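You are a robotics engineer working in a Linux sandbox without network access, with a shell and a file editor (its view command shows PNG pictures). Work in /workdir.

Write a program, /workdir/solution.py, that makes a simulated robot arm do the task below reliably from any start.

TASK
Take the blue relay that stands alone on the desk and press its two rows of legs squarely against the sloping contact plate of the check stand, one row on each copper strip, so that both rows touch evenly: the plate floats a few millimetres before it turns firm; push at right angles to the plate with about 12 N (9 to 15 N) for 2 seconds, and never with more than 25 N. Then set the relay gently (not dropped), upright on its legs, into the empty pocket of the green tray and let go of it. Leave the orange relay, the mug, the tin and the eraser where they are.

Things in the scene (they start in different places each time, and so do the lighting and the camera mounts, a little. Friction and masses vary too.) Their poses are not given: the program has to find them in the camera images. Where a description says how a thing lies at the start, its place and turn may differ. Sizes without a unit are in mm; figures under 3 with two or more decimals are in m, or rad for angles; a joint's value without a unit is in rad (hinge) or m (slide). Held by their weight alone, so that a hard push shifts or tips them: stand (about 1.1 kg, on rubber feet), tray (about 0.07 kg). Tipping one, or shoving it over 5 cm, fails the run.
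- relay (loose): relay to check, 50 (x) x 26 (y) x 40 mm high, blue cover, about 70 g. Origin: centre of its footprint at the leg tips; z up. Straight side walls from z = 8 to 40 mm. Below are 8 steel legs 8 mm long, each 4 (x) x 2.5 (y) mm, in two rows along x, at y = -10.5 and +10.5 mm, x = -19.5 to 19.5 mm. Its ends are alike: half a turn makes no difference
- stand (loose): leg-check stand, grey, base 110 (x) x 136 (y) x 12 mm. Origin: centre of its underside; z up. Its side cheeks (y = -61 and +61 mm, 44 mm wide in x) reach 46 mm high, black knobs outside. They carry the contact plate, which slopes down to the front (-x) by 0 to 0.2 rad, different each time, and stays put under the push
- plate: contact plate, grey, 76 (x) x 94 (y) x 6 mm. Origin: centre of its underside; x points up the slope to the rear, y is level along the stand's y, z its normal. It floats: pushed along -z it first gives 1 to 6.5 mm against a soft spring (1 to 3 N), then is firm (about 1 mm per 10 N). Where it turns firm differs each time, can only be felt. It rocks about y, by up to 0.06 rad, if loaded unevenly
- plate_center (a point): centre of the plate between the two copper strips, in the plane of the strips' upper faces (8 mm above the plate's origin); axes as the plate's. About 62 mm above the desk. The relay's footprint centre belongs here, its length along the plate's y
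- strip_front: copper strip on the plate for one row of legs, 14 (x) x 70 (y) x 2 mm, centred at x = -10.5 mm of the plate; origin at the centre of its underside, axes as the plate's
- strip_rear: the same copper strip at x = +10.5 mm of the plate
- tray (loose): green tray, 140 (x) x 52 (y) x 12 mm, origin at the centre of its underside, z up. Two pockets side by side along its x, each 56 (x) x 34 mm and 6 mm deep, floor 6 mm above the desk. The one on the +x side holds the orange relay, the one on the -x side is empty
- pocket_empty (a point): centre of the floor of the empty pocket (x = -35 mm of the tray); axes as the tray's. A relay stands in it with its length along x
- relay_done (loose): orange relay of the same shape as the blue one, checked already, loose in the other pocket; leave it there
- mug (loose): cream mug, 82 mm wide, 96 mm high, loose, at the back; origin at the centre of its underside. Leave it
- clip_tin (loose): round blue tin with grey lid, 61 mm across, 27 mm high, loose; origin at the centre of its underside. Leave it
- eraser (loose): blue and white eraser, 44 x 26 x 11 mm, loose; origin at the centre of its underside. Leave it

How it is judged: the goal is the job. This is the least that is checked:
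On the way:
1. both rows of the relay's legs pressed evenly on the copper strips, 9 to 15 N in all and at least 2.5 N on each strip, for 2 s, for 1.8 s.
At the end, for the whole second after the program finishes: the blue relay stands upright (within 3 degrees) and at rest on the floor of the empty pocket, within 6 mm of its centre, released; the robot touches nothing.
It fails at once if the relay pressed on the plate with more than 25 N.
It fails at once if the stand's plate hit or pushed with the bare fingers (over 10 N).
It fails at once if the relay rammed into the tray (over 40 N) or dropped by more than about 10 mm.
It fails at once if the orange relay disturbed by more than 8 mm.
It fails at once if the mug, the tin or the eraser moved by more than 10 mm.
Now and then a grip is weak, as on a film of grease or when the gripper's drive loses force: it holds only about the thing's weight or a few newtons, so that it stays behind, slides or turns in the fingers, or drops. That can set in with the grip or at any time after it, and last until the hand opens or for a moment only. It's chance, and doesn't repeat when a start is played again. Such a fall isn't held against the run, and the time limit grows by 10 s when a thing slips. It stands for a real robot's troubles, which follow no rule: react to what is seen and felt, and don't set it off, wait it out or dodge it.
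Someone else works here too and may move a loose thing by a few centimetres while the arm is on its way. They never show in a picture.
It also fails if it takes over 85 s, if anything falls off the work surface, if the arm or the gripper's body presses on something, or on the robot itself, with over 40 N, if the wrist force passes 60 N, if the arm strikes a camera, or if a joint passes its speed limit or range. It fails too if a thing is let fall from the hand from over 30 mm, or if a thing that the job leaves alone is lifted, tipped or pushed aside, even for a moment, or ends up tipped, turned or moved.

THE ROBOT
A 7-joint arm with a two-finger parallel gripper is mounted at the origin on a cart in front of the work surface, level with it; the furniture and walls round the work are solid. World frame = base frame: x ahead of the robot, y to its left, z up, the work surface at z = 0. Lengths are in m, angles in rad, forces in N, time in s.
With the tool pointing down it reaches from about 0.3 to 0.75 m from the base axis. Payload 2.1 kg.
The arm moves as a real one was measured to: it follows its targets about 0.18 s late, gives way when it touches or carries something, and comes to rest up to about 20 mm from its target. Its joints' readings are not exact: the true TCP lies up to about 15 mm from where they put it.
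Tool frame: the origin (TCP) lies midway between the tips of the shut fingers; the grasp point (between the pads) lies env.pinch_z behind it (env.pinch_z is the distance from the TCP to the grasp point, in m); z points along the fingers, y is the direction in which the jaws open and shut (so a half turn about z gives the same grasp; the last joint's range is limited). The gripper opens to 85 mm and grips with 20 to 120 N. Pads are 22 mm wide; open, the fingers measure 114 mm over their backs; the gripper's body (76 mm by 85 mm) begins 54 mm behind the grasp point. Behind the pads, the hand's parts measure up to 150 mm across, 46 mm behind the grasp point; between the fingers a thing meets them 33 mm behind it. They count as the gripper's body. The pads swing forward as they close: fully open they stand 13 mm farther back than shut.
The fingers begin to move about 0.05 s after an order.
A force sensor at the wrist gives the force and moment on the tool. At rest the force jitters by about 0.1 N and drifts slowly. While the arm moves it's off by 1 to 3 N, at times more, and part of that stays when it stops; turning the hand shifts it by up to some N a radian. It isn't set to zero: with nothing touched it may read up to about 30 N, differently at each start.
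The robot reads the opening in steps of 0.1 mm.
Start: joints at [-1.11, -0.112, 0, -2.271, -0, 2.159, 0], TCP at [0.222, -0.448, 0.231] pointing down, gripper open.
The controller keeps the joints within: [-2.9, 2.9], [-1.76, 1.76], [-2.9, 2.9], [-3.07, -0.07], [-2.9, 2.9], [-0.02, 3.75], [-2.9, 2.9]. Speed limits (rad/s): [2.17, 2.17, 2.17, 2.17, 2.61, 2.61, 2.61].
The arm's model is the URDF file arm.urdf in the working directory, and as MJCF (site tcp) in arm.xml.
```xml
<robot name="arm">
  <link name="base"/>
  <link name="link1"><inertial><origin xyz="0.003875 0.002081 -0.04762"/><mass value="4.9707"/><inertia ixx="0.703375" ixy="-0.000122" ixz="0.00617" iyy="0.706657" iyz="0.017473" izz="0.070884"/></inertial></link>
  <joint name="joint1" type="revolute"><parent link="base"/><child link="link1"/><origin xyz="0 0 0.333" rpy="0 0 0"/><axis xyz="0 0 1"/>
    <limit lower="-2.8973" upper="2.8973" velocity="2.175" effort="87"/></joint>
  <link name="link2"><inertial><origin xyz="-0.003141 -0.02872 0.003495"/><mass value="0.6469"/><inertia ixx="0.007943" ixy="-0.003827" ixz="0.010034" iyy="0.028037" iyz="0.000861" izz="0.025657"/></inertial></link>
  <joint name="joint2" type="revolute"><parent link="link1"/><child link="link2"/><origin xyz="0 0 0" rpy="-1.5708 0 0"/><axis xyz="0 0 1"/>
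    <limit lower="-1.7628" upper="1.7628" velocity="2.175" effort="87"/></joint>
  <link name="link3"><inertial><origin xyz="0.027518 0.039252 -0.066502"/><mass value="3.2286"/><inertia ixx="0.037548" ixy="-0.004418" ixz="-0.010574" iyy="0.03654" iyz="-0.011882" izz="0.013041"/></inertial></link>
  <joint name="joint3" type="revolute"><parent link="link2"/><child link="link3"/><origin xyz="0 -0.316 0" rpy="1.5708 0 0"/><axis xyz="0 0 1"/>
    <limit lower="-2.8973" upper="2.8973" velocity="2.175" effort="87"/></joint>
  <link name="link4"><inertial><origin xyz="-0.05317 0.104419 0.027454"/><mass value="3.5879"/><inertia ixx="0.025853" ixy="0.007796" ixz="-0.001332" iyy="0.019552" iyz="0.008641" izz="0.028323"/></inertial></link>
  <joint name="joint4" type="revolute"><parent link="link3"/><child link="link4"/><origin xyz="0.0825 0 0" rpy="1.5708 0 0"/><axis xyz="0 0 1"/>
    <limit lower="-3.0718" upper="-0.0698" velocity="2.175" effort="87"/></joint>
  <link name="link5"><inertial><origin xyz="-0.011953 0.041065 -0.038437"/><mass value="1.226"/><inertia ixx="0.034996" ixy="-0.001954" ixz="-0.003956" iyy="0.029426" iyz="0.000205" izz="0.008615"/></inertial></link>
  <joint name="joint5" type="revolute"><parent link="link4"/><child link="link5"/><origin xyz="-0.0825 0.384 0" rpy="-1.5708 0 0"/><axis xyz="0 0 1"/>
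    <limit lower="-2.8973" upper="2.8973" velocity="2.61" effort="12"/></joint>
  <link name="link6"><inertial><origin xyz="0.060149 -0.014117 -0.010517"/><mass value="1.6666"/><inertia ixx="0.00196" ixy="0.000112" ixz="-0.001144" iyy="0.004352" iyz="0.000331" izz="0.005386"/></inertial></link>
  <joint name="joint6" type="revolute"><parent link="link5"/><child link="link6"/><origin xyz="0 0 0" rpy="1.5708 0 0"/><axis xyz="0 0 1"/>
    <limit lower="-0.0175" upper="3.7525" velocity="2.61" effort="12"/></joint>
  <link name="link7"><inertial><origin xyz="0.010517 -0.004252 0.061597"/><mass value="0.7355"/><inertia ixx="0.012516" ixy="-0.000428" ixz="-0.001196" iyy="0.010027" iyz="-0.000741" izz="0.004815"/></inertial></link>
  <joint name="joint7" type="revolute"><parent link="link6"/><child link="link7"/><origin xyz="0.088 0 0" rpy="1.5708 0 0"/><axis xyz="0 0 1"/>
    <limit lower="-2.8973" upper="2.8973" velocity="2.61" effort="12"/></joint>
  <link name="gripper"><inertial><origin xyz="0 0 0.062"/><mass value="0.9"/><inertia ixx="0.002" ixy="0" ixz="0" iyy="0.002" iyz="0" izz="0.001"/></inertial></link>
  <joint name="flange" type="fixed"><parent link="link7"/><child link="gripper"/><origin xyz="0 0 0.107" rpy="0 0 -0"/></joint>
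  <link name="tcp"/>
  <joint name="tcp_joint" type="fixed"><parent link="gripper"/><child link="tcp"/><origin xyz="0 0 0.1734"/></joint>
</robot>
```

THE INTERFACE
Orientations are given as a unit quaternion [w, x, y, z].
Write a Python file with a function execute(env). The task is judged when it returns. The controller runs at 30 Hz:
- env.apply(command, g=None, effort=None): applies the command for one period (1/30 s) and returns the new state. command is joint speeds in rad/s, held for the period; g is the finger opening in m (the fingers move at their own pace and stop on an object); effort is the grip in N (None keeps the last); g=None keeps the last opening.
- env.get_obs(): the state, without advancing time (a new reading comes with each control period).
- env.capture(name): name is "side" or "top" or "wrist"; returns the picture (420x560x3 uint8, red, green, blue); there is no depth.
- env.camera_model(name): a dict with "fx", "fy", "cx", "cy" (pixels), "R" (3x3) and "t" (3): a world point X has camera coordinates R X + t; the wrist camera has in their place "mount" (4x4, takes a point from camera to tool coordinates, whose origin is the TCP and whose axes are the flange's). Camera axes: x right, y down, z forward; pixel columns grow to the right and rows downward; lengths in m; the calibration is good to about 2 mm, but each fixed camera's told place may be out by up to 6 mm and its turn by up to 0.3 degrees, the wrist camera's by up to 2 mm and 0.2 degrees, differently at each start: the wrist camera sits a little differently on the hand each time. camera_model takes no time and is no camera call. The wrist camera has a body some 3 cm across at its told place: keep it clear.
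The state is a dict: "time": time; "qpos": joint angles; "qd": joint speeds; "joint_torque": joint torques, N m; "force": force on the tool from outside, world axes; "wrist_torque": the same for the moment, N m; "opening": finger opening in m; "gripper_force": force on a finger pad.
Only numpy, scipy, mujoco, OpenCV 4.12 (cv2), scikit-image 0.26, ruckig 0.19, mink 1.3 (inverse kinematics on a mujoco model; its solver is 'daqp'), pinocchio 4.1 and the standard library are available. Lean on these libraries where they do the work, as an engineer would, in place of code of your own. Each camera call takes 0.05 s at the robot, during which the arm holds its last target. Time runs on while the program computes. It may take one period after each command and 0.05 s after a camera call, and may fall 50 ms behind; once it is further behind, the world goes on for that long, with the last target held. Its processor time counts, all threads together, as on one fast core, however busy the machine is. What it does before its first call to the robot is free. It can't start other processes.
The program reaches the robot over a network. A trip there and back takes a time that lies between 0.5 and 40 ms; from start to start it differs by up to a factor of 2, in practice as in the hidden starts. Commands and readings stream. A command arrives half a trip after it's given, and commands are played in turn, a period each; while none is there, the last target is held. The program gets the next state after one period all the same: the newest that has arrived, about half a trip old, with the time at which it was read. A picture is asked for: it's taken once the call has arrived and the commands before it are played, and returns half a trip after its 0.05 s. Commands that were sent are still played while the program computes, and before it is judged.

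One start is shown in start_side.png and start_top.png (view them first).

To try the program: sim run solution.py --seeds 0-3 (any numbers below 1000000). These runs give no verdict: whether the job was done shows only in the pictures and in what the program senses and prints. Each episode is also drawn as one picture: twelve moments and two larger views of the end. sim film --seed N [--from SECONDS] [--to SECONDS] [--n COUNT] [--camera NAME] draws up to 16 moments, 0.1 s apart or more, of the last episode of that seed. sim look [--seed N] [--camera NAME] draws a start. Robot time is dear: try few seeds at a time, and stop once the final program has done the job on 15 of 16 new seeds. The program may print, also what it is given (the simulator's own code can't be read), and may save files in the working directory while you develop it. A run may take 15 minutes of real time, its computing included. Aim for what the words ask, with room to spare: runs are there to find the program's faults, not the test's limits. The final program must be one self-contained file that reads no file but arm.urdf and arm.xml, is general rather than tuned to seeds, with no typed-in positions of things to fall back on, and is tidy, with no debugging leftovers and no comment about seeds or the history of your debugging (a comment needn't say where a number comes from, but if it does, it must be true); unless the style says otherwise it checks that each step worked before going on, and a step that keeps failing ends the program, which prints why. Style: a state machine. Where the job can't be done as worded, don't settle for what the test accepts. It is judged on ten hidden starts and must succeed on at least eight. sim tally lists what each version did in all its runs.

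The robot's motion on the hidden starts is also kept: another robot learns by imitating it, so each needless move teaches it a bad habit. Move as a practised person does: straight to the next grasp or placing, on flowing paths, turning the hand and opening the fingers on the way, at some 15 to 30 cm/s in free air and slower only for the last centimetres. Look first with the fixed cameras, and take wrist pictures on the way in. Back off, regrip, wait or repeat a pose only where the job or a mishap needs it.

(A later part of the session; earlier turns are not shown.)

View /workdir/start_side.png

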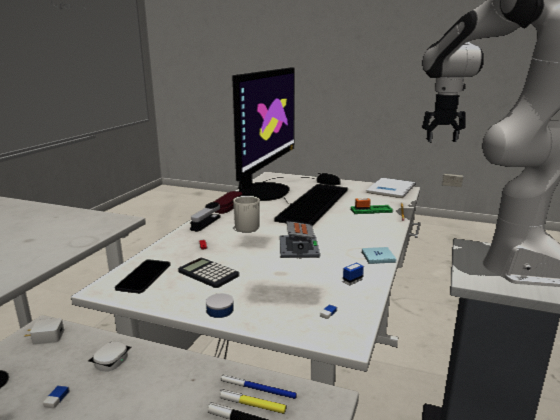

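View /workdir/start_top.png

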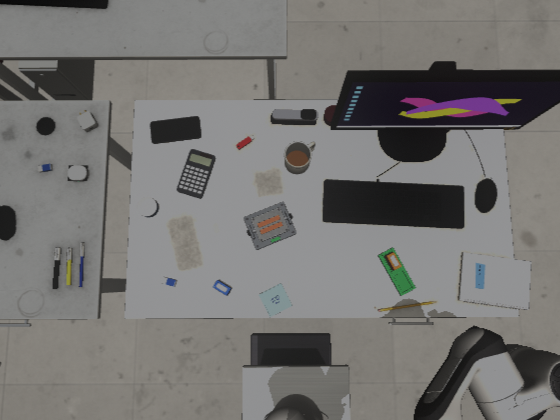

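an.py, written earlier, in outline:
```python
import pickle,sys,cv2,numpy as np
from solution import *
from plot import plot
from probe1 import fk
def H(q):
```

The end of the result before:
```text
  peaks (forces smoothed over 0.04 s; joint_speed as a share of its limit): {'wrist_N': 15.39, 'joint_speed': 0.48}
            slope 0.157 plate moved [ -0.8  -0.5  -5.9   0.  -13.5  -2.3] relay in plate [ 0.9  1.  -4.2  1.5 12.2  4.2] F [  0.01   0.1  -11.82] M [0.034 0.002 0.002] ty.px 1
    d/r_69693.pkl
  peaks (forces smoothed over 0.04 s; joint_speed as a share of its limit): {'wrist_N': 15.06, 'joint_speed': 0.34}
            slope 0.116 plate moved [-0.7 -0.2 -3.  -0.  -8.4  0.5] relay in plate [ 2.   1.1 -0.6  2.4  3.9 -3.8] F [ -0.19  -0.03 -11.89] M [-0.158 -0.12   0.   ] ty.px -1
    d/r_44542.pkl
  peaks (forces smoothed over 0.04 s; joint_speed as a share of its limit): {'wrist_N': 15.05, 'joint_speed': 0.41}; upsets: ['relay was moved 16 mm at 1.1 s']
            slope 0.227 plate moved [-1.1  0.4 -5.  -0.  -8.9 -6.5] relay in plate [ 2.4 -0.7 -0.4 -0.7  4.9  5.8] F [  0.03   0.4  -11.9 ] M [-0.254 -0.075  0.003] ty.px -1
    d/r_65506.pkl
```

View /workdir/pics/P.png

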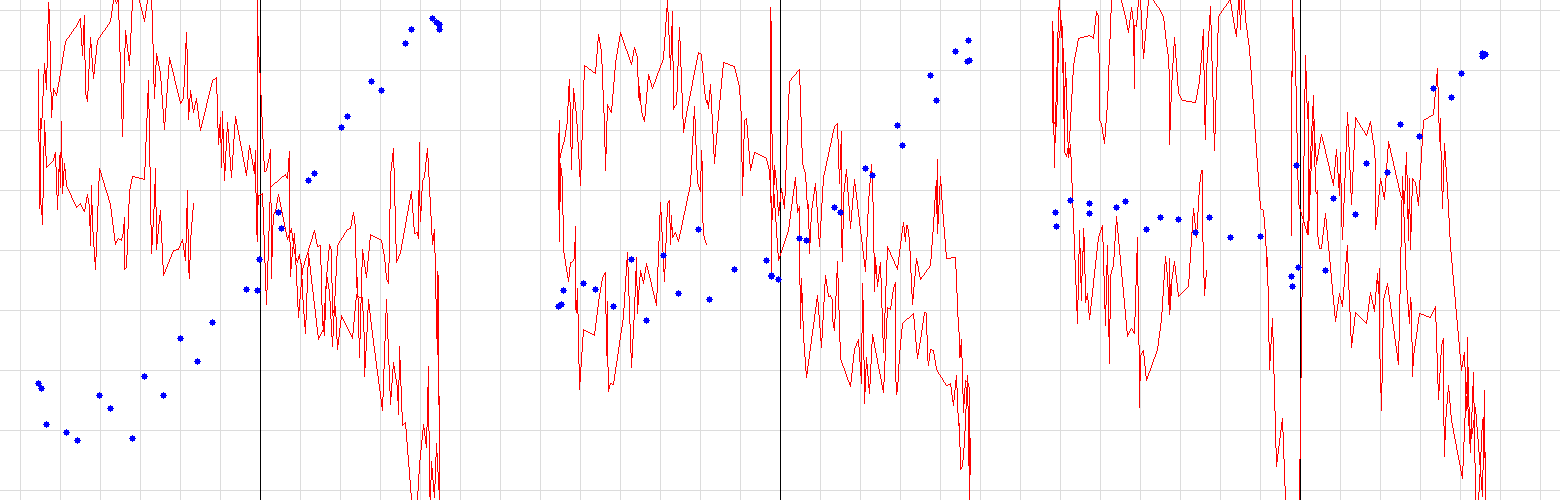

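```bash
cd /workdir; cat > t9.py <<'E'
from an import *
pan=[];ims=[]
for f in ('69693','44542','65506'):
    D=pickle.load(open('d/r_%s.pkl'%f,'rb'));L=D['LOG'];i=[k for k,l in enumerate(L) if 'sweep' in l][0];S=L[i-110:i+300];P=S[110]['plate'];R=P[:3,:3]
    X=[]
    M0=np.mean([l['wrist_torque'] for l in S[5:14]],0);F0=np.mean([l['force'] for l in S[5:14]],0)
    for l in S:
        r=H(l['qpos'])@l['grip'];X.append([(R.T@r[:3,2])[0],(l['wrist_torque']-M0)@R[:,1],np.cross(r[:3,2],l['force']-F0)@R[:,1],(r[:3,3]-P[:3,3])@R[:,0]*1e3,(r[:3,3]-P[:3,3])@R[:,2]*1e3])
    X=np.array(X);Y=X[110:];A=np.c_[Y[:,2],np.vander(Y[:,0]*10,6)];c=np.linalg.lstsq(A,-Y[:,1],rcond=None)[0];print('lever',c[0])
    pan+=[('tilt, M(.2), M(.3)',np.c_[X[:,0],X[:,1]+.191*X[:,2],X[:,1]+.298*X[:,2]]),('Fx, x,z',X[:,2:])]
    I=[m[1][130:300,200:400] for m in D['IM'] if m[4]>i];ims.append(np.hstack([I[k] for k in(0,7,15,22)]))
plot(np.arange(410)/30,pan,'pics/P.png',H=230);cv2.imwrite('pics/Z.png',cv2.resize(np.vstack(ims),None,fx=2,fy=2)[:,:,::-1])
E
python3 t9.py
```

View /workdir/pics/P.png

View /workdir/pics/Z.png

```text
lever 0.2835188948414496
lever 0.2702134785558007
lever 0.3011856322977423
```

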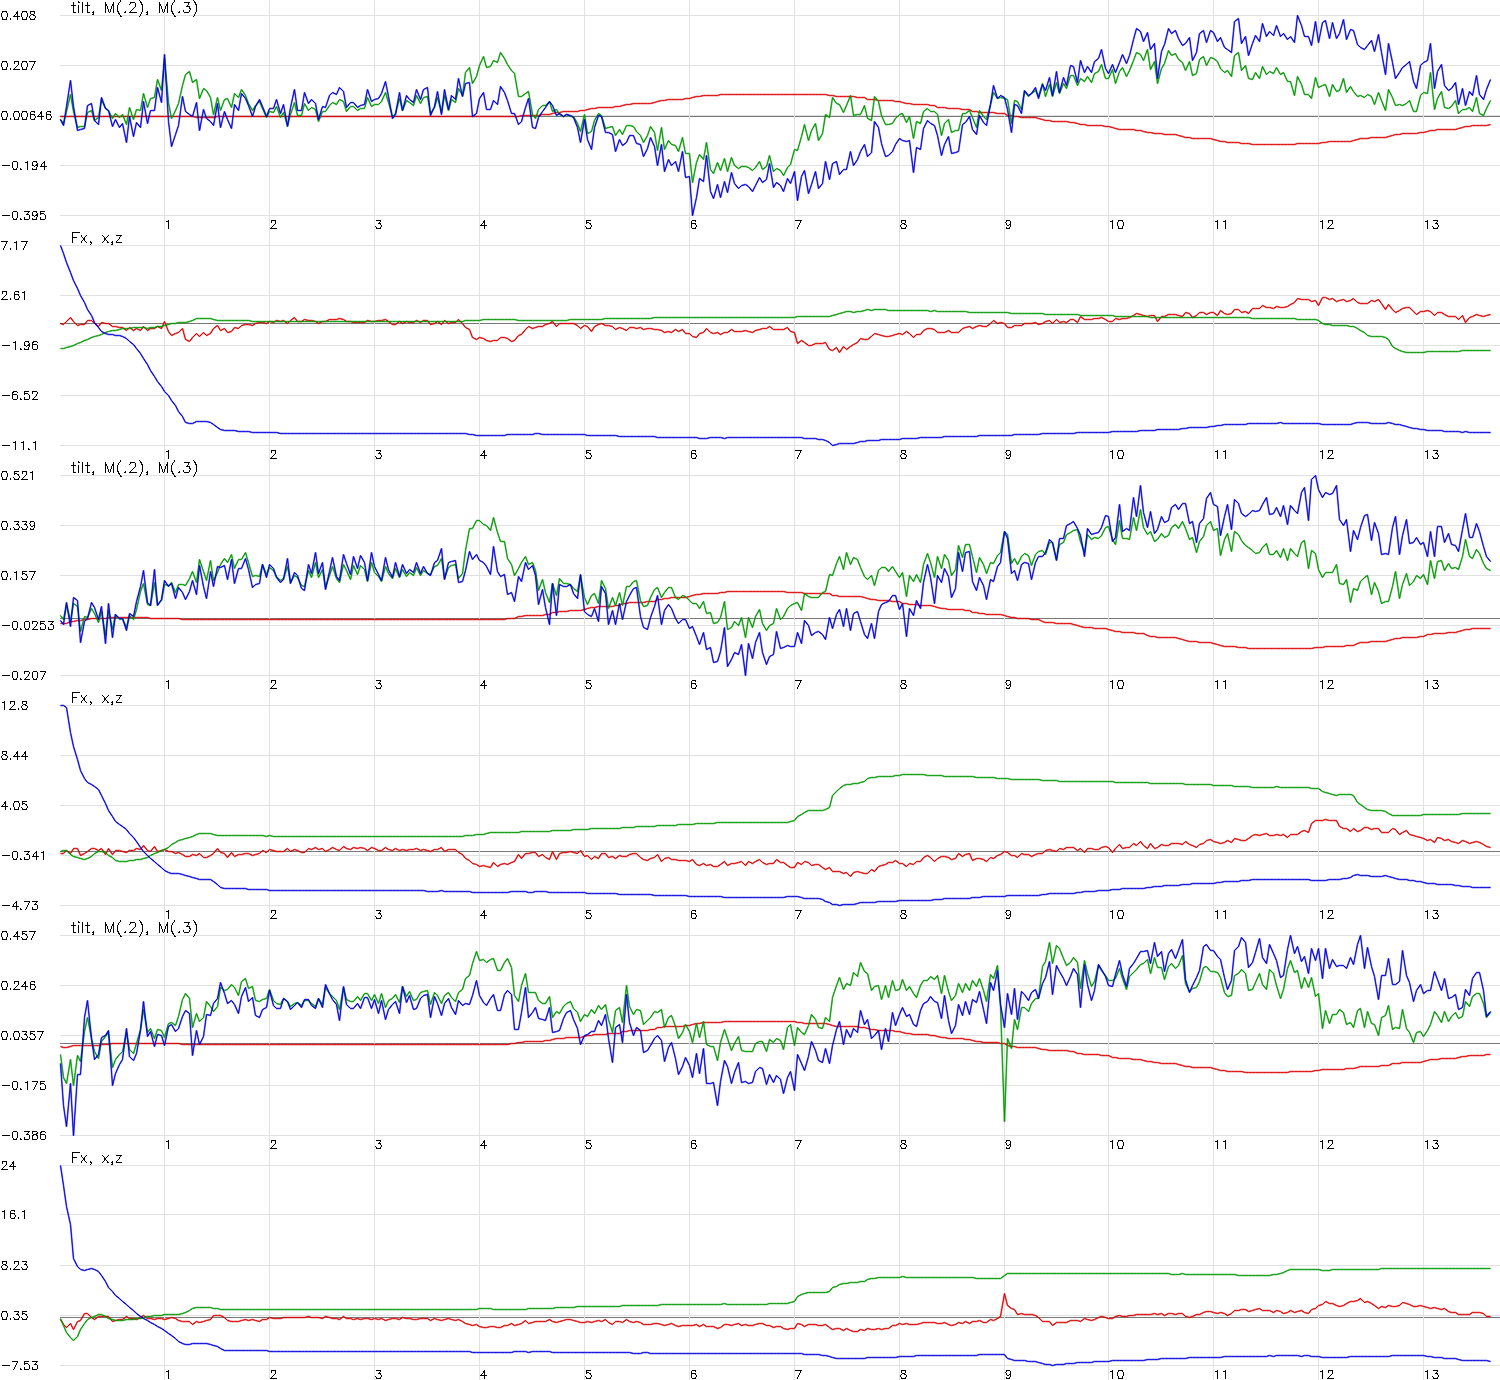

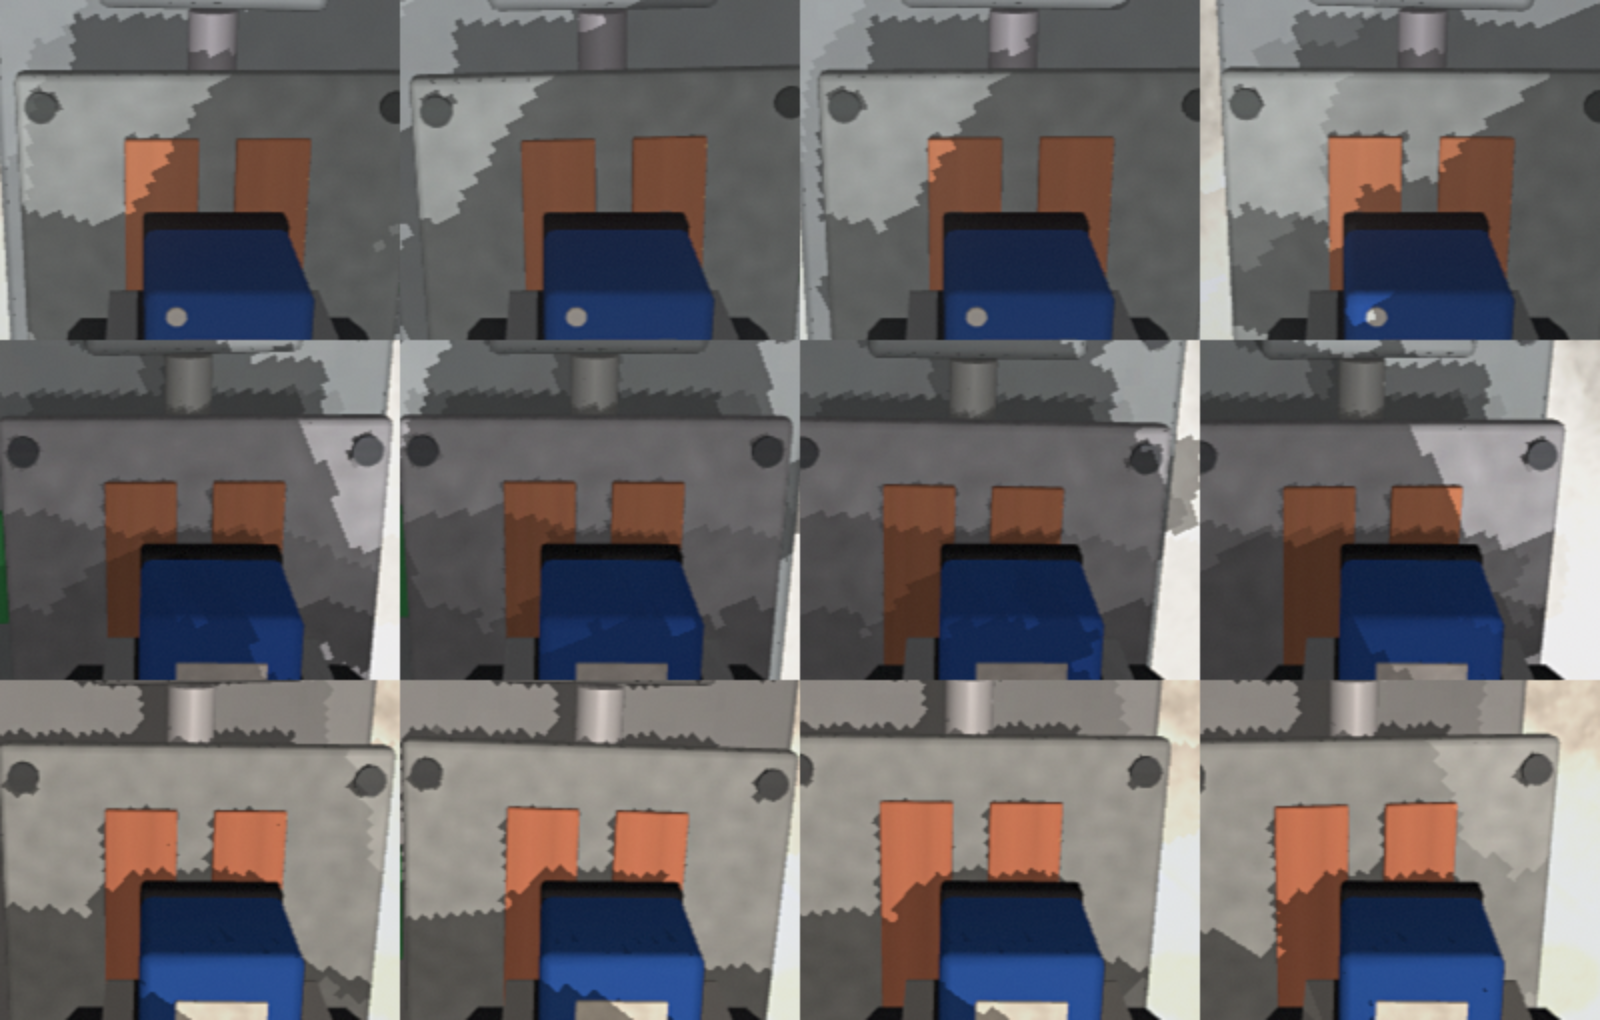

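```bash
cd /workdir; cat > t10.py <<'E'
from an import *
import glob
F=[]
for f in sorted(glob.glob('keep/r_*')):
    D=pickle.load(open(f,'rb'));L=D['LOG'];P=L[-1]['plate'];n=0
    for nm,im,a,b,k in D['IM']:
        if nm!='wrist' or a['time']>13:continue
        s=L[min(k,len(L)-1)];hand=H(a['qpos']+a['qd']*.004)
        if distance(hand,P)>.2 or hand[2,3]<.088: continue
        v=View(im,D['cams'][nm],hand);B=[b for b in v.blobs(STRIPS,P[2,3]) if distance(b.pose,P)<.06 and b.width<.021]
        if len(B)<2 or not all(v.in_frame(b.contour).all() for b in B):continue
        cov=[transform(hand,x) for x in finger_boxes(a['opening'])+([] if s['grip'] is None else [transform(s['grip'],RELAY_BODY)])]
        F.append((f,a['time'],im,D['cams'][nm],hand,cov,P))
pickle.dump(F,open('frames.pkl','wb'))
E
cat > t11.py <<'E'
from an import *
F=pickle.load(open('frames.pkl','rb'));last=None
def frames():
  for f,t,im,cam,hand,cov,P in F:
    v=View(im,cam,hand);B=[b for b in v.blobs(STRIPS,P[2,3]) if distance(b.pose,P)<.06 and b.width<.021]
    yield f,t,v,B,cov,P
if __name__=='__main__':
  for f,t,v,B,cov,P in frames():
    if f!=last:print(f,'%.3f'%np.arcsin(P[2,0]));last=f
    e=v.outline(B,STRIPS,cov)
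    if len(e)<60:continue
    T=v.fit(STRIPS.parts,e,P,[.01,.01,.01,.001,.001,.1],3.);T=v.fit(STRIPS.parts,e,T,[.01,.01,.01,.006,.2,.1],.4)
    far=v.project(transform(T,np.array([[x,y,0] for x in(-.0105,.0105) for y in(-.035,.035)])));vis=np.min([outside(v.project(c),far) for c in cov],0)>4
    print('  %5.2f'%t,len(e),vis.sum(),'cam',(np.linalg.inv(P)@v.to_world)[:3,3]*1e3,'slope %.3f'%np.arcsin(T[2,0]),six(np.linalg.inv(P)@T),'%.2f'%np.median(abs(v.misfit(STRIPS.parts,T,e))))
E
python3 t10.py; python3 t11.py
```

```text
keep/r_36085.pkl 0.206
   5.41 164 2 cam [ 11.1 -97.4 182.9] slope 0.206 [ 0.6  0.1  0.1  0.1 -0.1 -1.8] 0.05
   5.67 247 2 cam [ 11.3 -86.8 181.8] slope 0.194 [ 0.3 -0.1 -0.3  0.1 11.8 -1.1] 0.07
   5.92 231 2 cam [ 13.5 -85.4 169.5] slope 0.216 [ 0.1 -0.  -0.1  0.  -9.9 -1.3] 0.09
  10.33 223 2 cam [ 16.4 -85.3 181.7] slope 0.192 [-0.3  0.4 -0.3 -0.5 14.2  2.2] 0.10
  10.58 490 3 cam [-22.1 -76.1 200.2] slope 0.271 [ -0.4  -0.4  -0.3  -0.6 -64.9  -9.7] 0.13
  10.83 469 3 cam [-80.8 -62.6 209.6] slope 0.202 [ 1.2 -0.9  0.2  2.1  3.9 -1.6] 0.19
  11.09 296 2 cam [-137.4  -41.9  221.1] slope 0.376 [  11.1   -1.6  -18.6   -0.7 -169.9  -13.7] 0.09
  11.28 248 2 cam [-175.7  -22.3  228.1] slope 0.361 [  17.3   -4.1  -23.5    1.4 -155.    -7.7] 0.21
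keep/r_44542.pkl 0.116
   4.61 627 2 cam [-12.7  39.8 197.7] slope 0.204 [  1.5  -0.2  -1.2   0.3 -88.2  -1.9] 0.11
   4.86 453 2 cam [-12.6  60.9 185.5] slope 0.143 [  1.1  -0.3  -0.5   0.4 -26.8  -0.9] 0.11
   5.11 362 2 cam [-15.7  72.2 188.7] slope 0.111 [ 0.5 -0.2  0.1  0.1  5.4  0.1] 0.12
   5.37 308 2 cam [-20.7  75.9 186.2] slope 0.108 [ 0.3  0.2 -0.2 -0.   8.2 -2.7] 0.11
   5.62 266 2 cam [-18.3  81.8 174.7] slope 0.110 [ 0.2  0.1 -0.2  0.2  5.6 -0.9] 0.09
   5.87 245 2 cam [-15.1  83.5 171.5] slope 0.104 [-0.   0.   0.1 -0.1 11.5 -0.9] 0.08
  10.22 254 2 cam [-11.5  84.4 184.9] slope 0.107 [ 0.1  0.2  0.8 -0.   9.4  3.5] 0.08
  10.47 126 2 cam [-40.9  98.6 198.6] slope 0.090 [ 0.2 -0.4 -0.9  0.3 26.1  0.6] 0.08
keep/r_55793.pkl 0.140
   4.91 205 2 cam [ -44.7 -132.   205.4] slope 0.159 [  1.6  -2.4  -1.2  -0.8 -19.4 -11. ] 0.16
   5.17 324 2 cam [ -8.8 -99.9 192.9] slope 0.157 [  1.1  -0.3  -1.3  -0.8 -17.7  -1.4] 0.12
   5.42 194 2 cam [  6.3 -89.3 176.8] slope 0.144 [ 0.4  0.1  0.1  0.2 -4.6  1.1] 0.05
   5.67 258 2 cam [ 10.7 -83.1 182.8] slope 0.124 [ 0.   0.  -0.1 -0.2 16.   1.4] 0.07
  10.28 246 2 cam [ 14.1 -82.7 181.7] slope 0.127 [-0.1  0.2  0.3 -0.2 12.4  1.2] 0.08
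  10.53 498 3 cam [-22.3 -74.2 200.6] slope 0.176 [ -0.6  -0.7  -0.7  -1.7 -35.9  -5.2] 0.12
  10.78 507 3 cam [-103.4  -60.5  212.1] slope 0.112 [-0.4 -2.6  0.6  2.9 27.6 -3.5] 0.22
keep/r_65506.pkl 0.227
   4.83 718 4 cam [-48.5  20.6 214.2] slope 0.216 [ 1.5 -2.4 -0.6 -0.9 11.3 -4.2] 0.25
   5.08 576 3 cam [-25.1  60.7 205.7] slope 0.260 [  1.8  -0.   -0.4  -2.  -33.2  -2.8] 0.17
   5.33 293 2 cam [ -9.3  82.2 196.2] slope 0.217 [ 0.1  0.   0.7 -0.2 10.1 -5.2] 0.10
   5.59 221 2 cam [-17.2  83.7 172.5] slope 0.213 [-0.1  0.  -0.2  0.4 14.5 -2.2] 0.08
   9.91 242 2 cam [ -5.9  86.9 183. ] slope 0.206 [-0.   1.   1.4 -0.2 21.6 -4.5] 0.08
  10.53 141 1 cam [-10.1 161.2 182.1] slope 0.189 [-0.8  0.8 -1.9 -0.9 38.5  1.8] 0.08
keep/r_65681.pkl 0.098
   5.78 505 3 cam [-68.6 138.8 203.4] slope 0.098 [ 0.  -3.1 -0.2 -5.1 -0.5 -5.3] 0.24
   6.03 115 2 cam [-66.9 128.  202.5] slope 0.060 [ 0.1 -2.5 -0.2 -3.8 37.4 -3.3] 0.05
   6.79 153 2 cam [-14.   96.4 198. ] slope 0.091 [-0.2 -0.8  0.1 -0.   7.  -4.5] 0.06
   7.04 278 2 cam [ -7.8  80.1 184.1] slope 0.089 [ 0.  -0.2 -0.4 -0.2  9.  -1.8] 0.07
  11.58 234 2 cam [ -6.5  83.  178. ] slope 0.097 [-0.1 -0.1 -0.1 -0.2  0.5 -1.3] 0.06
  11.83 246 2 cam [ -4.8  82.4 181.4] slope 0.093 [-0.1 -0.1  0.  -0.2  4.7 -0.9] 0.07
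  12.08 254 2 cam [  3.5  81.3 183.9] slope 0.096 [-0.1 -0.1 -0.2  0.   1.4  0.1] 0.06
keep/r_66803.pkl 0.063
   4.61 727 4 cam [-67.7  28.5 200.8] slope 0.032 [ 2.4 -1.1 -0.2 -2.6 30.9 -2.8] 0.29
   4.86 529 2 cam [-34.   62.3 194.2] slope 0.107 [  1.6  -0.9  -2.   -1.4 -44.6  -0.2] 0.14
   5.11 259 2 cam [ -9.1  81.8 177.3] slope 0.042 [ 0.3 -0.3 -0.3 -0.  20.4  0.3] 0.09
   5.37 241 2 cam [-13.6  82.6 168.4] slope 0.062 [ 0.  -0.  -0.   0.   0.7 -0.1] 0.09
   9.74 233 2 cam [-12.5  86.3 182.6] slope 0.068 [-0.   0.3  0.3 -0.1 -5.5  0.4] 0.05
keep/r_68119.pkl 0.051
   5.43 723 4 cam [-21.3 -39.8 197.7] slope 0.069 [  0.   -2.    0.5   0.3 -18.3  -3.8] 0.14
   5.68 610 3 cam [ -9.6 -66.9 182.1] slope 0.083 [ -0.1  -0.9  -0.8  -2.2 -31.6  -2.4] 0.16
   5.93 298 2 cam [  3.6 -82.  169.7] slope 0.051 [ 0.1 -0.2  0.2  0.   0.  -0.5] 0.09
   6.19 260 2 cam [  9.3 -89.1 180.5] slope 0.043 [-0.   0.  -0.   0.2  8.6  0.9] 0.12
  10.73 245 2 cam [ 13.1 -89.7 180.2] slope 0.055 [-0.2 -0.3  0.4  0.2 -3.8 -1. ] 0.10
  10.98 207 2 cam [ -22.4 -122.1  195.9] slope 0.067 [  0.6  -1.1  -2.1  -1.  -16.1  -4.8] 0.18
keep/r_69693.pkl 0.155
   5.77 709 4 cam [ -4.6 -38.5 200. ] slope 0.159 [-0.4 -0.5  0.6  1.9 -3.6  2. ] 0.13
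   6.03 584 3 cam [ -2.8 -69.8 194.2] slope 0.157 [ 0.5 -1.1 -0.1  1.2 -1.4 -3.7] 0.13
   6.28 244 2 cam [  8.2 -88.  178.3] slope 0.154 [ 0.2 -0.2 -0.2  0.3  1.6 -0.3] 0.12
   6.53 232 2 cam [ 11.  -86.7 168.7] slope 0.156 [-0.  -0.  -0.   0.2 -0.6  0. ] 0.09
  10.97 205 2 cam [ 16.7 -89.3 180.9] slope 0.135 [ 0.1 -0.3 -0.2 -0.5 20.3  3.1] 0.10
keep/r_69946.pkl 0.186
   4.89 642 4 cam [-97.3  18.2 213.6] slope 0.144 [ 1.1 -2.1  0.2 -1.5 41.9  0.6] 0.34
   5.15 520 3 cam [-45.5  64.1 204.2] slope 0.248 [  2.8  -0.7  -3.8  -1.1 -62.   -3.2] 0.21
   5.40 297 2 cam [ -8.3  80.5 186.5] slope 0.188 [ 0.3 -0.  -0.9 -0.2 -2.  -3.7] 0.09
   5.66 254 2 cam [-14.   84.1 168.9] slope 0.177 [ 0.   0.1  0.   0.1  8.5 -0.8] 0.04
keep/r_70435.pkl 0.181
   6.09 699 4 cam [-16.8 -44.  203.8] slope 0.200 [  0.2  -1.5   0.5   2.1 -19.3  -3.5] 0.13
   6.34 473 3 cam [  9.7 -81.5 198.2] slope 0.178 [-0.1  0.1  0.8  2.1  2.4  1.6] 0.07
   6.60 257 2 cam [  8.  -90.2 191.4] slope 0.185 [ 0.2  0.2 -0.1  0.2 -3.9 -2.1] 0.06
   6.85 225 2 cam [  8.8 -88.1 172.9] slope 0.183 [ 0.   0.1  0.1  0.1 -1.9 -0.2] 0.08
  11.29 236 2 cam [ 19.2 -87.7 181.8] slope 0.180 [ 0.   0.2 -0.2 -0.3  0.7  1.7] 0.07
  11.54 224 2 cam [ 18.7 -88.3 183.5] slope 0.178 [ 0.   0.  -0.  -0.1  2.7  1.8] 0.08
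  11.80 238 2 cam [ 17.2 -89.  175.8] slope 0.178 [ 0.2 -0.2 -0.3  0.1  2.8  0.2] 0.08
keep/r_77463.pkl 0.134
   5.67 747 4 cam [-65.4  -3.4 206.5] slope 0.118 [-0.9 -1.   0.6 -0.  15.1 -1.8] 0.37
   5.93 672 4 cam [-19.1 -53.9 200.4] slope 0.164 [  1.2  -2.1   0.    1.  -30.8  -0.2] 0.14
   6.18 276 2 cam [ 10.3 -84.9 189.1] slope 0.132 [ 0.2 -0.1  0.3  0.1  1.2  0.1] 0.07
  10.66 224 2 cam [ 16.  -85.7 179.2] slope 0.138 [ 0.1  0.   0.4 -0.6 -4.  -1.1] 0.07
  10.92 217 2 cam [ 17.  -85.7 181.2] slope 0.141 [ 0.1 -0.1  0.3 -0.5 -7.  -0.7] 0.07
  11.17 264 2 cam [ 25.5 -85.1 182.7] slope 0.130 [-0.1 -0.3 -0.4 -0.3  3.8  0.2] 0.07
  11.43 230 2 cam [ 25.7 -85.8 168.9] slope 0.133 [-0.1 -0.3 -0.8 -0.3  0.2  0.8] 0.09
```

```bash
cd /workdir; sed -i "s/hand,cov,P))/hand,cov,P,a,b))/" t10.py; python3 t10.py; cat > t12.py <<'E'
from an import *
F=pickle.load(open('frames.pkl','rb'));O=[]
for f,t,im,cam,hand,cov,P,a,b in F:
    v=View(im,cam,hand);B=[x for x in v.blobs(STRIPS,P[2,3]) if distance(x.pose,P)<.06 and x.width<.021];e=v.outline(B,STRIPS,cov)
    if len(e)<400:continue
    v2=View(im,cam,H(a['qpos']+a['qd']*.014));X=v.on_plane(e,P[2,3]);flow=(v2.project(X)-e)/.01
    O.append((f,t,v,e,flow,P,im))
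for tau in(-.03,-.015,0,.01,.02,.03,.04):
    R=[]
    for f,t,v,e,flow,P,im in O:
        p=e-flow*tau*(e[:,1:]-210)/420
        T=v.fit(STRIPS.parts,p,P,[.01,.01,.01,.001,.001,.1],3.);T=v.fit(STRIPS.parts,p,T,[.01,.01,.01,.006,.2,.1],.4);R.append((np.median(abs(v.misfit(STRIPS.parts,T,p))),six(np.linalg.inv(P)@T)[4]))
    R=np.array(R);print(tau,R[:,0].mean().round(3),R[:,1].round(0))
ims=[]
for f,t,v,e,flow,P,im in O[::3][:6]:
    T=v.fit(STRIPS.parts,e,P,[.01,.01,.01,.001,.001,.1],3.);T=v.fit(STRIPS.parts,e,T,[.01,.01,.01,.006,.2,.1],.4)
    c=np.clip(v.project(T[None,:3,3])[0].astype(int),[80,90],[480,330])-[80,90];z=cv2.resize(im[c[1]:c[1]+180,c[0]:c[0]+160],None,fx=4,fy=4,interpolation=0)
    for p in e: cv2.circle(z,((p-c+.5)*4).astype(int).tolist(),1,(0,255,0))
    for p in STRIPS.parts: cv2.polylines(z,[cv2.convexHull(((v.project(transform(T,p))-c+.5)*4).astype(np.int32))],True,(255,255,0))
    ims.append(z)
cv2.imwrite('pics/Z.png',np.vstack([np.hstack(ims[:3]),np.hstack(ims[3:6])])[:,:,::-1])
E
python3 t12.py
```

View /workdir/pics/Z.png

```text
-0.03 0.212 [ -96.  -30.  -88.  -24. -102.    6.  -52.  -39.  -60.  107.  -41.  -71.  -72.  -39.  -39.   99.  -77. -108.   61.  105.  -89.]
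-0.015 0.216 [-82. -13. -89. -25. -67.  12.  86. -38. -14.  74. -38. -68. -33. -39. -21.  73. -65.  -1.   3.  65. -18.]
0 0.181 [-65.   4. -88. -27. -36.  28.  11. -33.  -0.  31. -45. -18. -32.  -4.  -1.  42. -62. -19.   2.  15. -31.]
0.01 0.181 [-59.  14. -89. -28. -11.  36. -39. -37.   8.  -5. -54. -71. -31.  -7.  -2.  18. -69. -58.   2. -32. -77.]
0.02 0.203 [ -59.   23.  -89.  -29.  -12.   41.  -74.  -84.   34.  -48.  -62. -121.  -30.  -36.    6.   -8.  -80.  -81.    7.  -99. -112.]
0.03 0.199 [ -70.   31.  -89.  -30.  -18.   40. -105. -103.  -19.  -91.  -67. -119.  -30.  -36.    7.  -36.  -96.  -90.   16. -154. -109.]
0.04 0.208 [ -81.   37.  -89.  -31.  -25.   36. -184. -138.  -22. -113.  -68. -117.  -41.  -36.  -27.  -66. -108.  -86.   25. -160. -106.]
```

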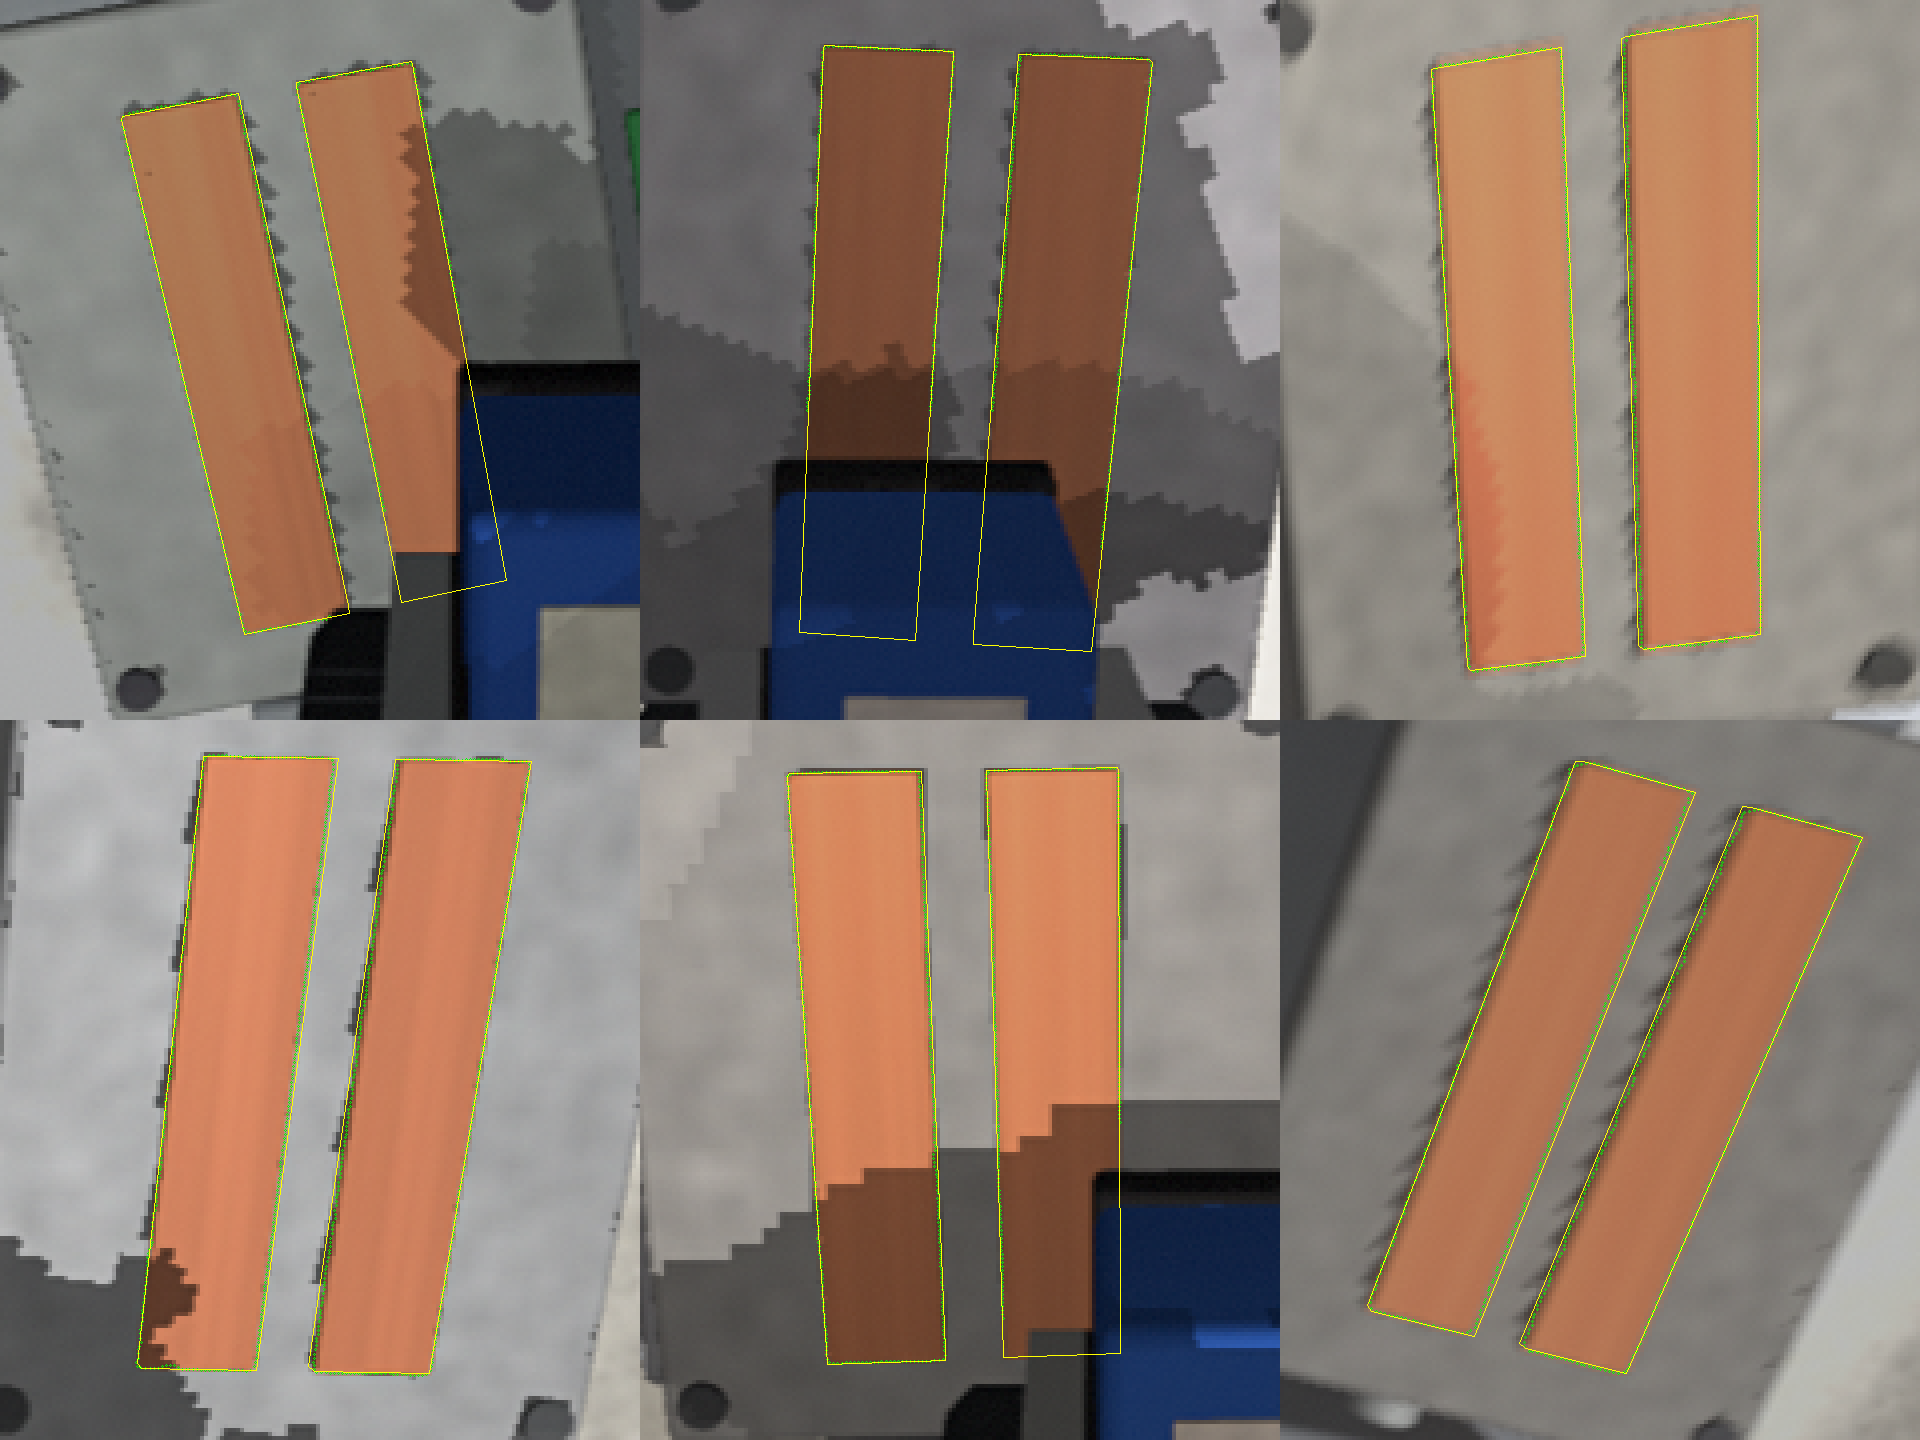

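```bash
cd /workdir; cat > t13.py <<'E'
from an import *
F=pickle.load(open('frames.pkl','rb'));O=[]
for f,t,im,cam,hand,cov,P,a,b in F:
    v=View(im,cam,hand);B=[x for x in v.blobs(STRIPS,P[2,3]) if distance(x.pose,P)<.06 and x.width<.021];e=v.outline(B,STRIPS,cov)
    if len(e)<150:continue
    T=v.fit(STRIPS.parts,e,P,[.01,.01,.01,.001,.001,.1],3.);T=v.fit(STRIPS.parts,e,T,[.01,.01,.01,.002,.02,.1],.6)
    O.append((f,t,v,e,P,T,np.abs((np.linalg.inv(P)@v.to_world)[:3,3])))
def fit(v,e,T,h0,hs,gs,tol):
    sp=np.array([.01,.01,.01,.006,.1,.1]);w=2*np.sqrt(12/len(e))
    def sh(x): h=h0+x[6]*hs;g=x[7]*gs;return [box((c-7-g,-35-g,-h),(c+7+g,35+g,0)) for c in(-10.5,10.5)]
    def res(x): d=v.misfit(sh(x),T@pose(*(x[:6]*sp).reshape(2,3)),e)/tol;return np.r_[w*np.sign(d)*np.sqrt(np.log1p(d*d)),x]
    s=least_squares(res,np.zeros(8),method='lm');x=s.x;U=T@pose(*(x[:6]*sp).reshape(2,3))
    return np.arcsin(U[2,0]),h0+x[6]*hs,x[7]*gs,np.median(abs(v.misfit(sh(x),U,e))),U[2,3]
names=np.array([o[0] for o in O]);close=np.array([o[6][1]>75 and o[6][0]<30 for o in O])
for par in((2,0,0,.4),(1,0,0,.4),(.5,0,0,.4),(1.2,.7,0,.4),(1.2,.7,.1,.4),(1.2,.7,.1,.8),(2,0,.2,.4)):
    R=np.array([fit(o[2],o[3],o[5],*par) for o in O]);m={n:np.median(R[(names==n)&close,0]) for n in set(names)};d=R[:,0]-[m[n] for n in names]
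    print(par,'close %.1f far %.1f farmean %.1f'%(d[close].std()*1e3,np.sqrt((d[~close]**2).mean())*1e3,d[~close].mean()*1e3),'h %.2f g %.3f res %.3f'%tuple(R[:,1:4].mean(0)),np.array([m[n] for n in sorted(m)])*1e3)
    if par==(1.2,.7,.1,.4): keep=R
for o,r in zip(O,keep): print(o[0],'%.1f'%o[1],len(o[3]),o[6]*1e3,r*[1e3,1,10,10,1e3])
E
python3 t13.py
```

```text
(2, 0, 0, 0.4) close nan far nan farmean nan h 2.00 g 0.000 res 0.118 [nan nan nan nan nan nan nan nan nan nan nan]
(1, 0, 0, 0.4) close nan far nan farmean nan h 1.00 g 0.000 res 0.090 [nan nan nan nan nan nan nan nan nan nan nan]
(0.5, 0, 0, 0.4) close nan far nan farmean nan h 0.50 g 0.000 res 0.074 [nan nan nan nan nan nan nan nan nan nan nan]
(1.2, 0.7, 0, 0.4) close nan far nan farmean nan h 0.66 g 0.000 res 0.074 [nan nan nan nan nan nan nan nan nan nan nan]
(1.2, 0.7, 0.1, 0.4) close nan far nan farmean nan h 0.99 g -0.057 res 0.059 [nan nan nan nan nan nan nan nan nan nan nan]
(1.2, 0.7, 0.1, 0.8) close nan far nan farmean nan h 1.04 g -0.042 res 0.068 [nan nan nan nan nan nan nan nan nan nan nan]
(2, 0, 0.2, 0.4) close nan far nan farmean nan h 2.00 g -0.143 res 0.066 [nan nan nan nan nan nan nan nan nan nan nan]
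keep/r_36085.pkl 5.4 164 [ 11.1  97.4 182.9] [211.6   1.   -0.8   0.4  69. ]
keep/r_36085.pkl 5.7 247 [ 11.3  86.8 181.8] [206.7   1.   -0.6   0.5  68.5]
keep/r_36085.pkl 5.9 231 [ 13.5  85.4 169.5] [227.7   0.9  -0.8   0.6  69. ]
keep/r_36085.pkl 10.3 223 [ 16.4  85.3 181.7] [216.2   0.9  -0.9   0.5  69.1]
keep/r_36085.pkl 10.6 490 [ 22.1  76.1 200.2] [211.6   1.   -0.7   0.6  69.5]
keep/r_36085.pkl 10.8 469 [ 80.8  62.6 209.6] [215.4   0.8  -0.5   0.5  69.7]
keep/r_36085.pkl 11.1 296 [137.4  41.9 221.1] [237.5   0.7  -0.3   0.5  67.2]
keep/r_36085.pkl 11.3 248 [175.7  22.3 228.1] [247.5   0.7  -0.3   0.6  65.2]
keep/r_44542.pkl 4.6 627 [ 12.7  39.8 197.7] [92.2  0.9 -0.7  0.6 67.3]
keep/r_44542.pkl 4.9 453 [ 12.6  60.9 185.5] [91.4  0.9 -0.7  0.6 67.7]
keep/r_44542.pkl 5.1 362 [ 15.7  72.2 188.7] [83.8  0.9 -0.7  0.6 67.9]
keep/r_44542.pkl 5.4 308 [ 20.7  75.9 186.2] [84.4  0.9 -0.7  0.6 67.8]
keep/r_44542.pkl 5.6 266 [ 18.3  81.8 174.7] [96.4  0.9 -0.7  0.5 67.5]
keep/r_44542.pkl 5.9 245 [ 15.1  83.5 171.5] [94.4  1.  -0.7  0.5 67.5]
keep/r_44542.pkl 10.2 254 [ 11.5  84.4 184.9] [93.2  0.9 -0.5  0.6 68.1]
keep/r_55793.pkl 4.9 205 [ 44.7 132.  205.4] [136.    1.1  -0.5   0.6  67.6]
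keep/r_55793.pkl 5.2 324 [  8.8  99.9 192.9] [139.7   1.1  -0.5   0.6  66.6]
keep/r_55793.pkl 5.4 194 [  6.3  89.3 176.8] [147.2   1.2  -0.2   0.4  67.1]
keep/r_55793.pkl 5.7 258 [ 10.7  83.1 182.8] [134.7   1.2  -0.5   0.5  67.1]
keep/r_55793.pkl 10.3 246 [ 14.1  82.7 181.7] [143.9   1.1  -0.6   0.6  67.7]
keep/r_55793.pkl 10.5 498 [ 22.3  74.2 200.6] [130.3   0.9  -0.5   0.5  67.5]
keep/r_55793.pkl 10.8 507 [103.4  60.5 212.1] [134.1   0.8  -0.4   0.7  68.1]
keep/r_65506.pkl 4.8 718 [ 48.5  20.6 214.2] [216.8   0.8  -0.5   1.1  65.8]
keep/r_65506.pkl 5.1 576 [ 25.1  60.7 205.7] [191.7   0.9  -0.8   0.6  67.4]
keep/r_65506.pkl 5.3 293 [  9.3  82.2 196.2] [196.2   0.9  -0.7   0.4  66.7]
keep/r_65506.pkl 5.6 221 [ 17.2  83.7 172.5] [194.7   0.8  -0.8   0.4  66. ]
keep/r_65506.pkl 9.9 242 [  5.9  86.9 183. ] [193.4   1.   -0.7   0.4  67.3]
keep/r_65681.pkl 5.8 505 [ 68.6 138.8 203.4] [90.9  0.9 -0.9  0.5 69.2]
keep/r_65681.pkl 6.8 153 [ 14.   96.4 198. ] [86.6  1.2 -0.3  0.6 67.3]
keep/r_65681.pkl 7.0 278 [  7.8  80.1 184.1] [80.7  1.1 -0.3  0.5 66.9]
keep/r_65681.pkl 11.6 234 [  6.5  83.  178. ] [91.7  1.1 -0.2  0.5 67.1]
keep/r_65681.pkl 11.8 246 [  4.8  82.4 181.4] [84.5  1.2 -0.4  0.4 67.3]
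keep/r_65681.pkl 12.1 254 [  3.5  81.3 183.9] [94.3  1.2 -0.3  0.5 67. ]
keep/r_66803.pkl 4.6 727 [ 67.7  28.5 200.8] [59.5  0.6 -0.7  0.7 68.2]
keep/r_66803.pkl 4.9 529 [ 34.   62.3 194.2] [55.2  0.9 -0.5  0.7 68. ]
keep/r_66803.pkl 5.1 259 [  9.1  81.8 177.3] [33.2  1.3 -0.5  0.5 67.8]
keep/r_66803.pkl 5.4 241 [ 13.6  82.6 168.4] [53.5  1.1 -0.4  0.6 67.9]
keep/r_66803.pkl 9.7 233 [ 12.5  86.3 182.6] [60.9  1.1 -0.3  0.4 68.1]
keep/r_68119.pkl 5.4 723 [ 21.3  39.8 197.7] [50.4  0.9 -0.6  0.7 67.2]
keep/r_68119.pkl 5.7 610 [  9.6  66.9 182.1] [41.4  0.9 -0.9  0.5 66.6]
keep/r_68119.pkl 5.9 298 [  3.6  82.  169.7] [51.9  1.1 -1.   0.5 67.1]
keep/r_68119.pkl 6.2 260 [  9.3  89.1 180.5] [55.9  1.  -0.9  0.6 66.9]
keep/r_68119.pkl 10.7 245 [ 13.1  89.7 180.2] [66.9  1.  -0.9  0.6 67.4]
keep/r_68119.pkl 11.0 207 [ 22.4 122.1 195.9] [52.7  0.9 -0.9  0.7 66.2]
keep/r_69693.pkl 5.8 709 [  4.6  38.5 200. ] [147.4   1.2  -0.6   0.7  66.4]
keep/r_69693.pkl 6.0 584 [  2.8  69.8 194.2] [155.2   1.3  -0.7   0.7  66. ]
keep/r_69693.pkl 6.3 244 [  8.2  88.  178.3] [164.5   1.2  -0.7   0.7  65.9]
keep/r_69693.pkl 6.5 232 [ 11.   86.7 168.7] [164.5   1.   -0.6   0.5  65.9]
keep/r_69693.pkl 11.0 205 [ 16.7  89.3 180.9] [152.1   1.1  -0.7   0.5  66.2]
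keep/r_69946.pkl 4.9 642 [ 97.3  18.2 213.6] [168.7   0.8  -0.4   1.3  67.3]
keep/r_69946.pkl 5.2 520 [ 45.5  64.1 204.2] [165.3   0.8  -0.7   1.2  67.6]
keep/r_69946.pkl 5.4 297 [  8.3  80.5 186.5] [169.2   1.   -0.6   0.4  66.3]
keep/r_69946.pkl 5.7 254 [ 14.   84.1 168.9] [164.2   0.7  -0.7   0.5  67.3]
keep/r_70435.pkl 6.1 699 [ 16.8  44.  203.8] [179.1   0.9  -0.5   0.7  67.9]
keep/r_70435.pkl 6.3 473 [  9.7  81.5 198.2] [197.9   1.3  -0.3   0.6  67.7]
keep/r_70435.pkl 6.6 257 [  8.   90.2 191.4] [190.6   1.2  -0.2   0.5  66.8]
keep/r_70435.pkl 6.8 225 [  8.8  88.1 172.9] [188.7   1.1  -0.3   0.5  67. ]
keep/r_70435.pkl 11.3 236 [ 19.2  87.7 181.8] [186.    1.1  -0.3   0.4  66.9]
keep/r_70435.pkl 11.5 224 [ 18.7  88.3 183.5] [185.5   1.1  -0.2   0.6  67. ]
keep/r_70435.pkl 11.8 238 [ 17.2  89.  175.8] [185.    1.1  -0.3   0.5  66.7]
keep/r_77463.pkl 5.7 747 [ 65.4   3.4 206.5] [144.3   0.6  -0.9   1.6  67.7]
keep/r_77463.pkl 5.9 672 [ 19.1  53.9 200.4] [146.6   1.1  -0.7   1.   67.4]
keep/r_77463.pkl 6.2 276 [ 10.3  84.9 189.1] [145.8   1.1  -0.5   0.3  67.3]
keep/r_77463.pkl 10.7 224 [ 16.   85.7 179.2] [154.    0.9  -0.5   0.5  67.7]
keep/r_77463.pkl 10.9 217 [ 17.   85.7 181.2] [156.7   1.   -0.6   0.3  67.6]
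keep/r_77463.pkl 11.2 264 [ 25.5  85.1 182.7] [142.8   0.9  -0.5   0.6  66.8]
keep/r_77463.pkl 11.4 230 [ 25.7  85.8 168.9] [146.7   0.9  -0.6   0.5  66.6]
numpy/_core/fromnumeric.py:3860: RuntimeWarning: Mean of empty slice.
  return _methods._mean(a, axis=axis, dtype=dtype,
numpy/_core/_methods.py:144: RuntimeWarning: invalid value encountered in scalar divide
  ret = ret.dtype.type(ret / rcount)
numpy/_core/_methods.py:222: RuntimeWarning: Degrees of freedom <= 0 for slice
  ret = _var(a, axis=axis, dtype=dtype, out=out, ddof=ddof,
numpy/_core/_methods.py:180: RuntimeWarning: invalid value encountered in divide
  arrmean = um.true_divide(arrmean, div, out=arrmean,
numpy/_core/_methods.py:214: RuntimeWarning: invalid value encountered in scalar divide
  ret = ret.dtype.type(ret / rcount)
```

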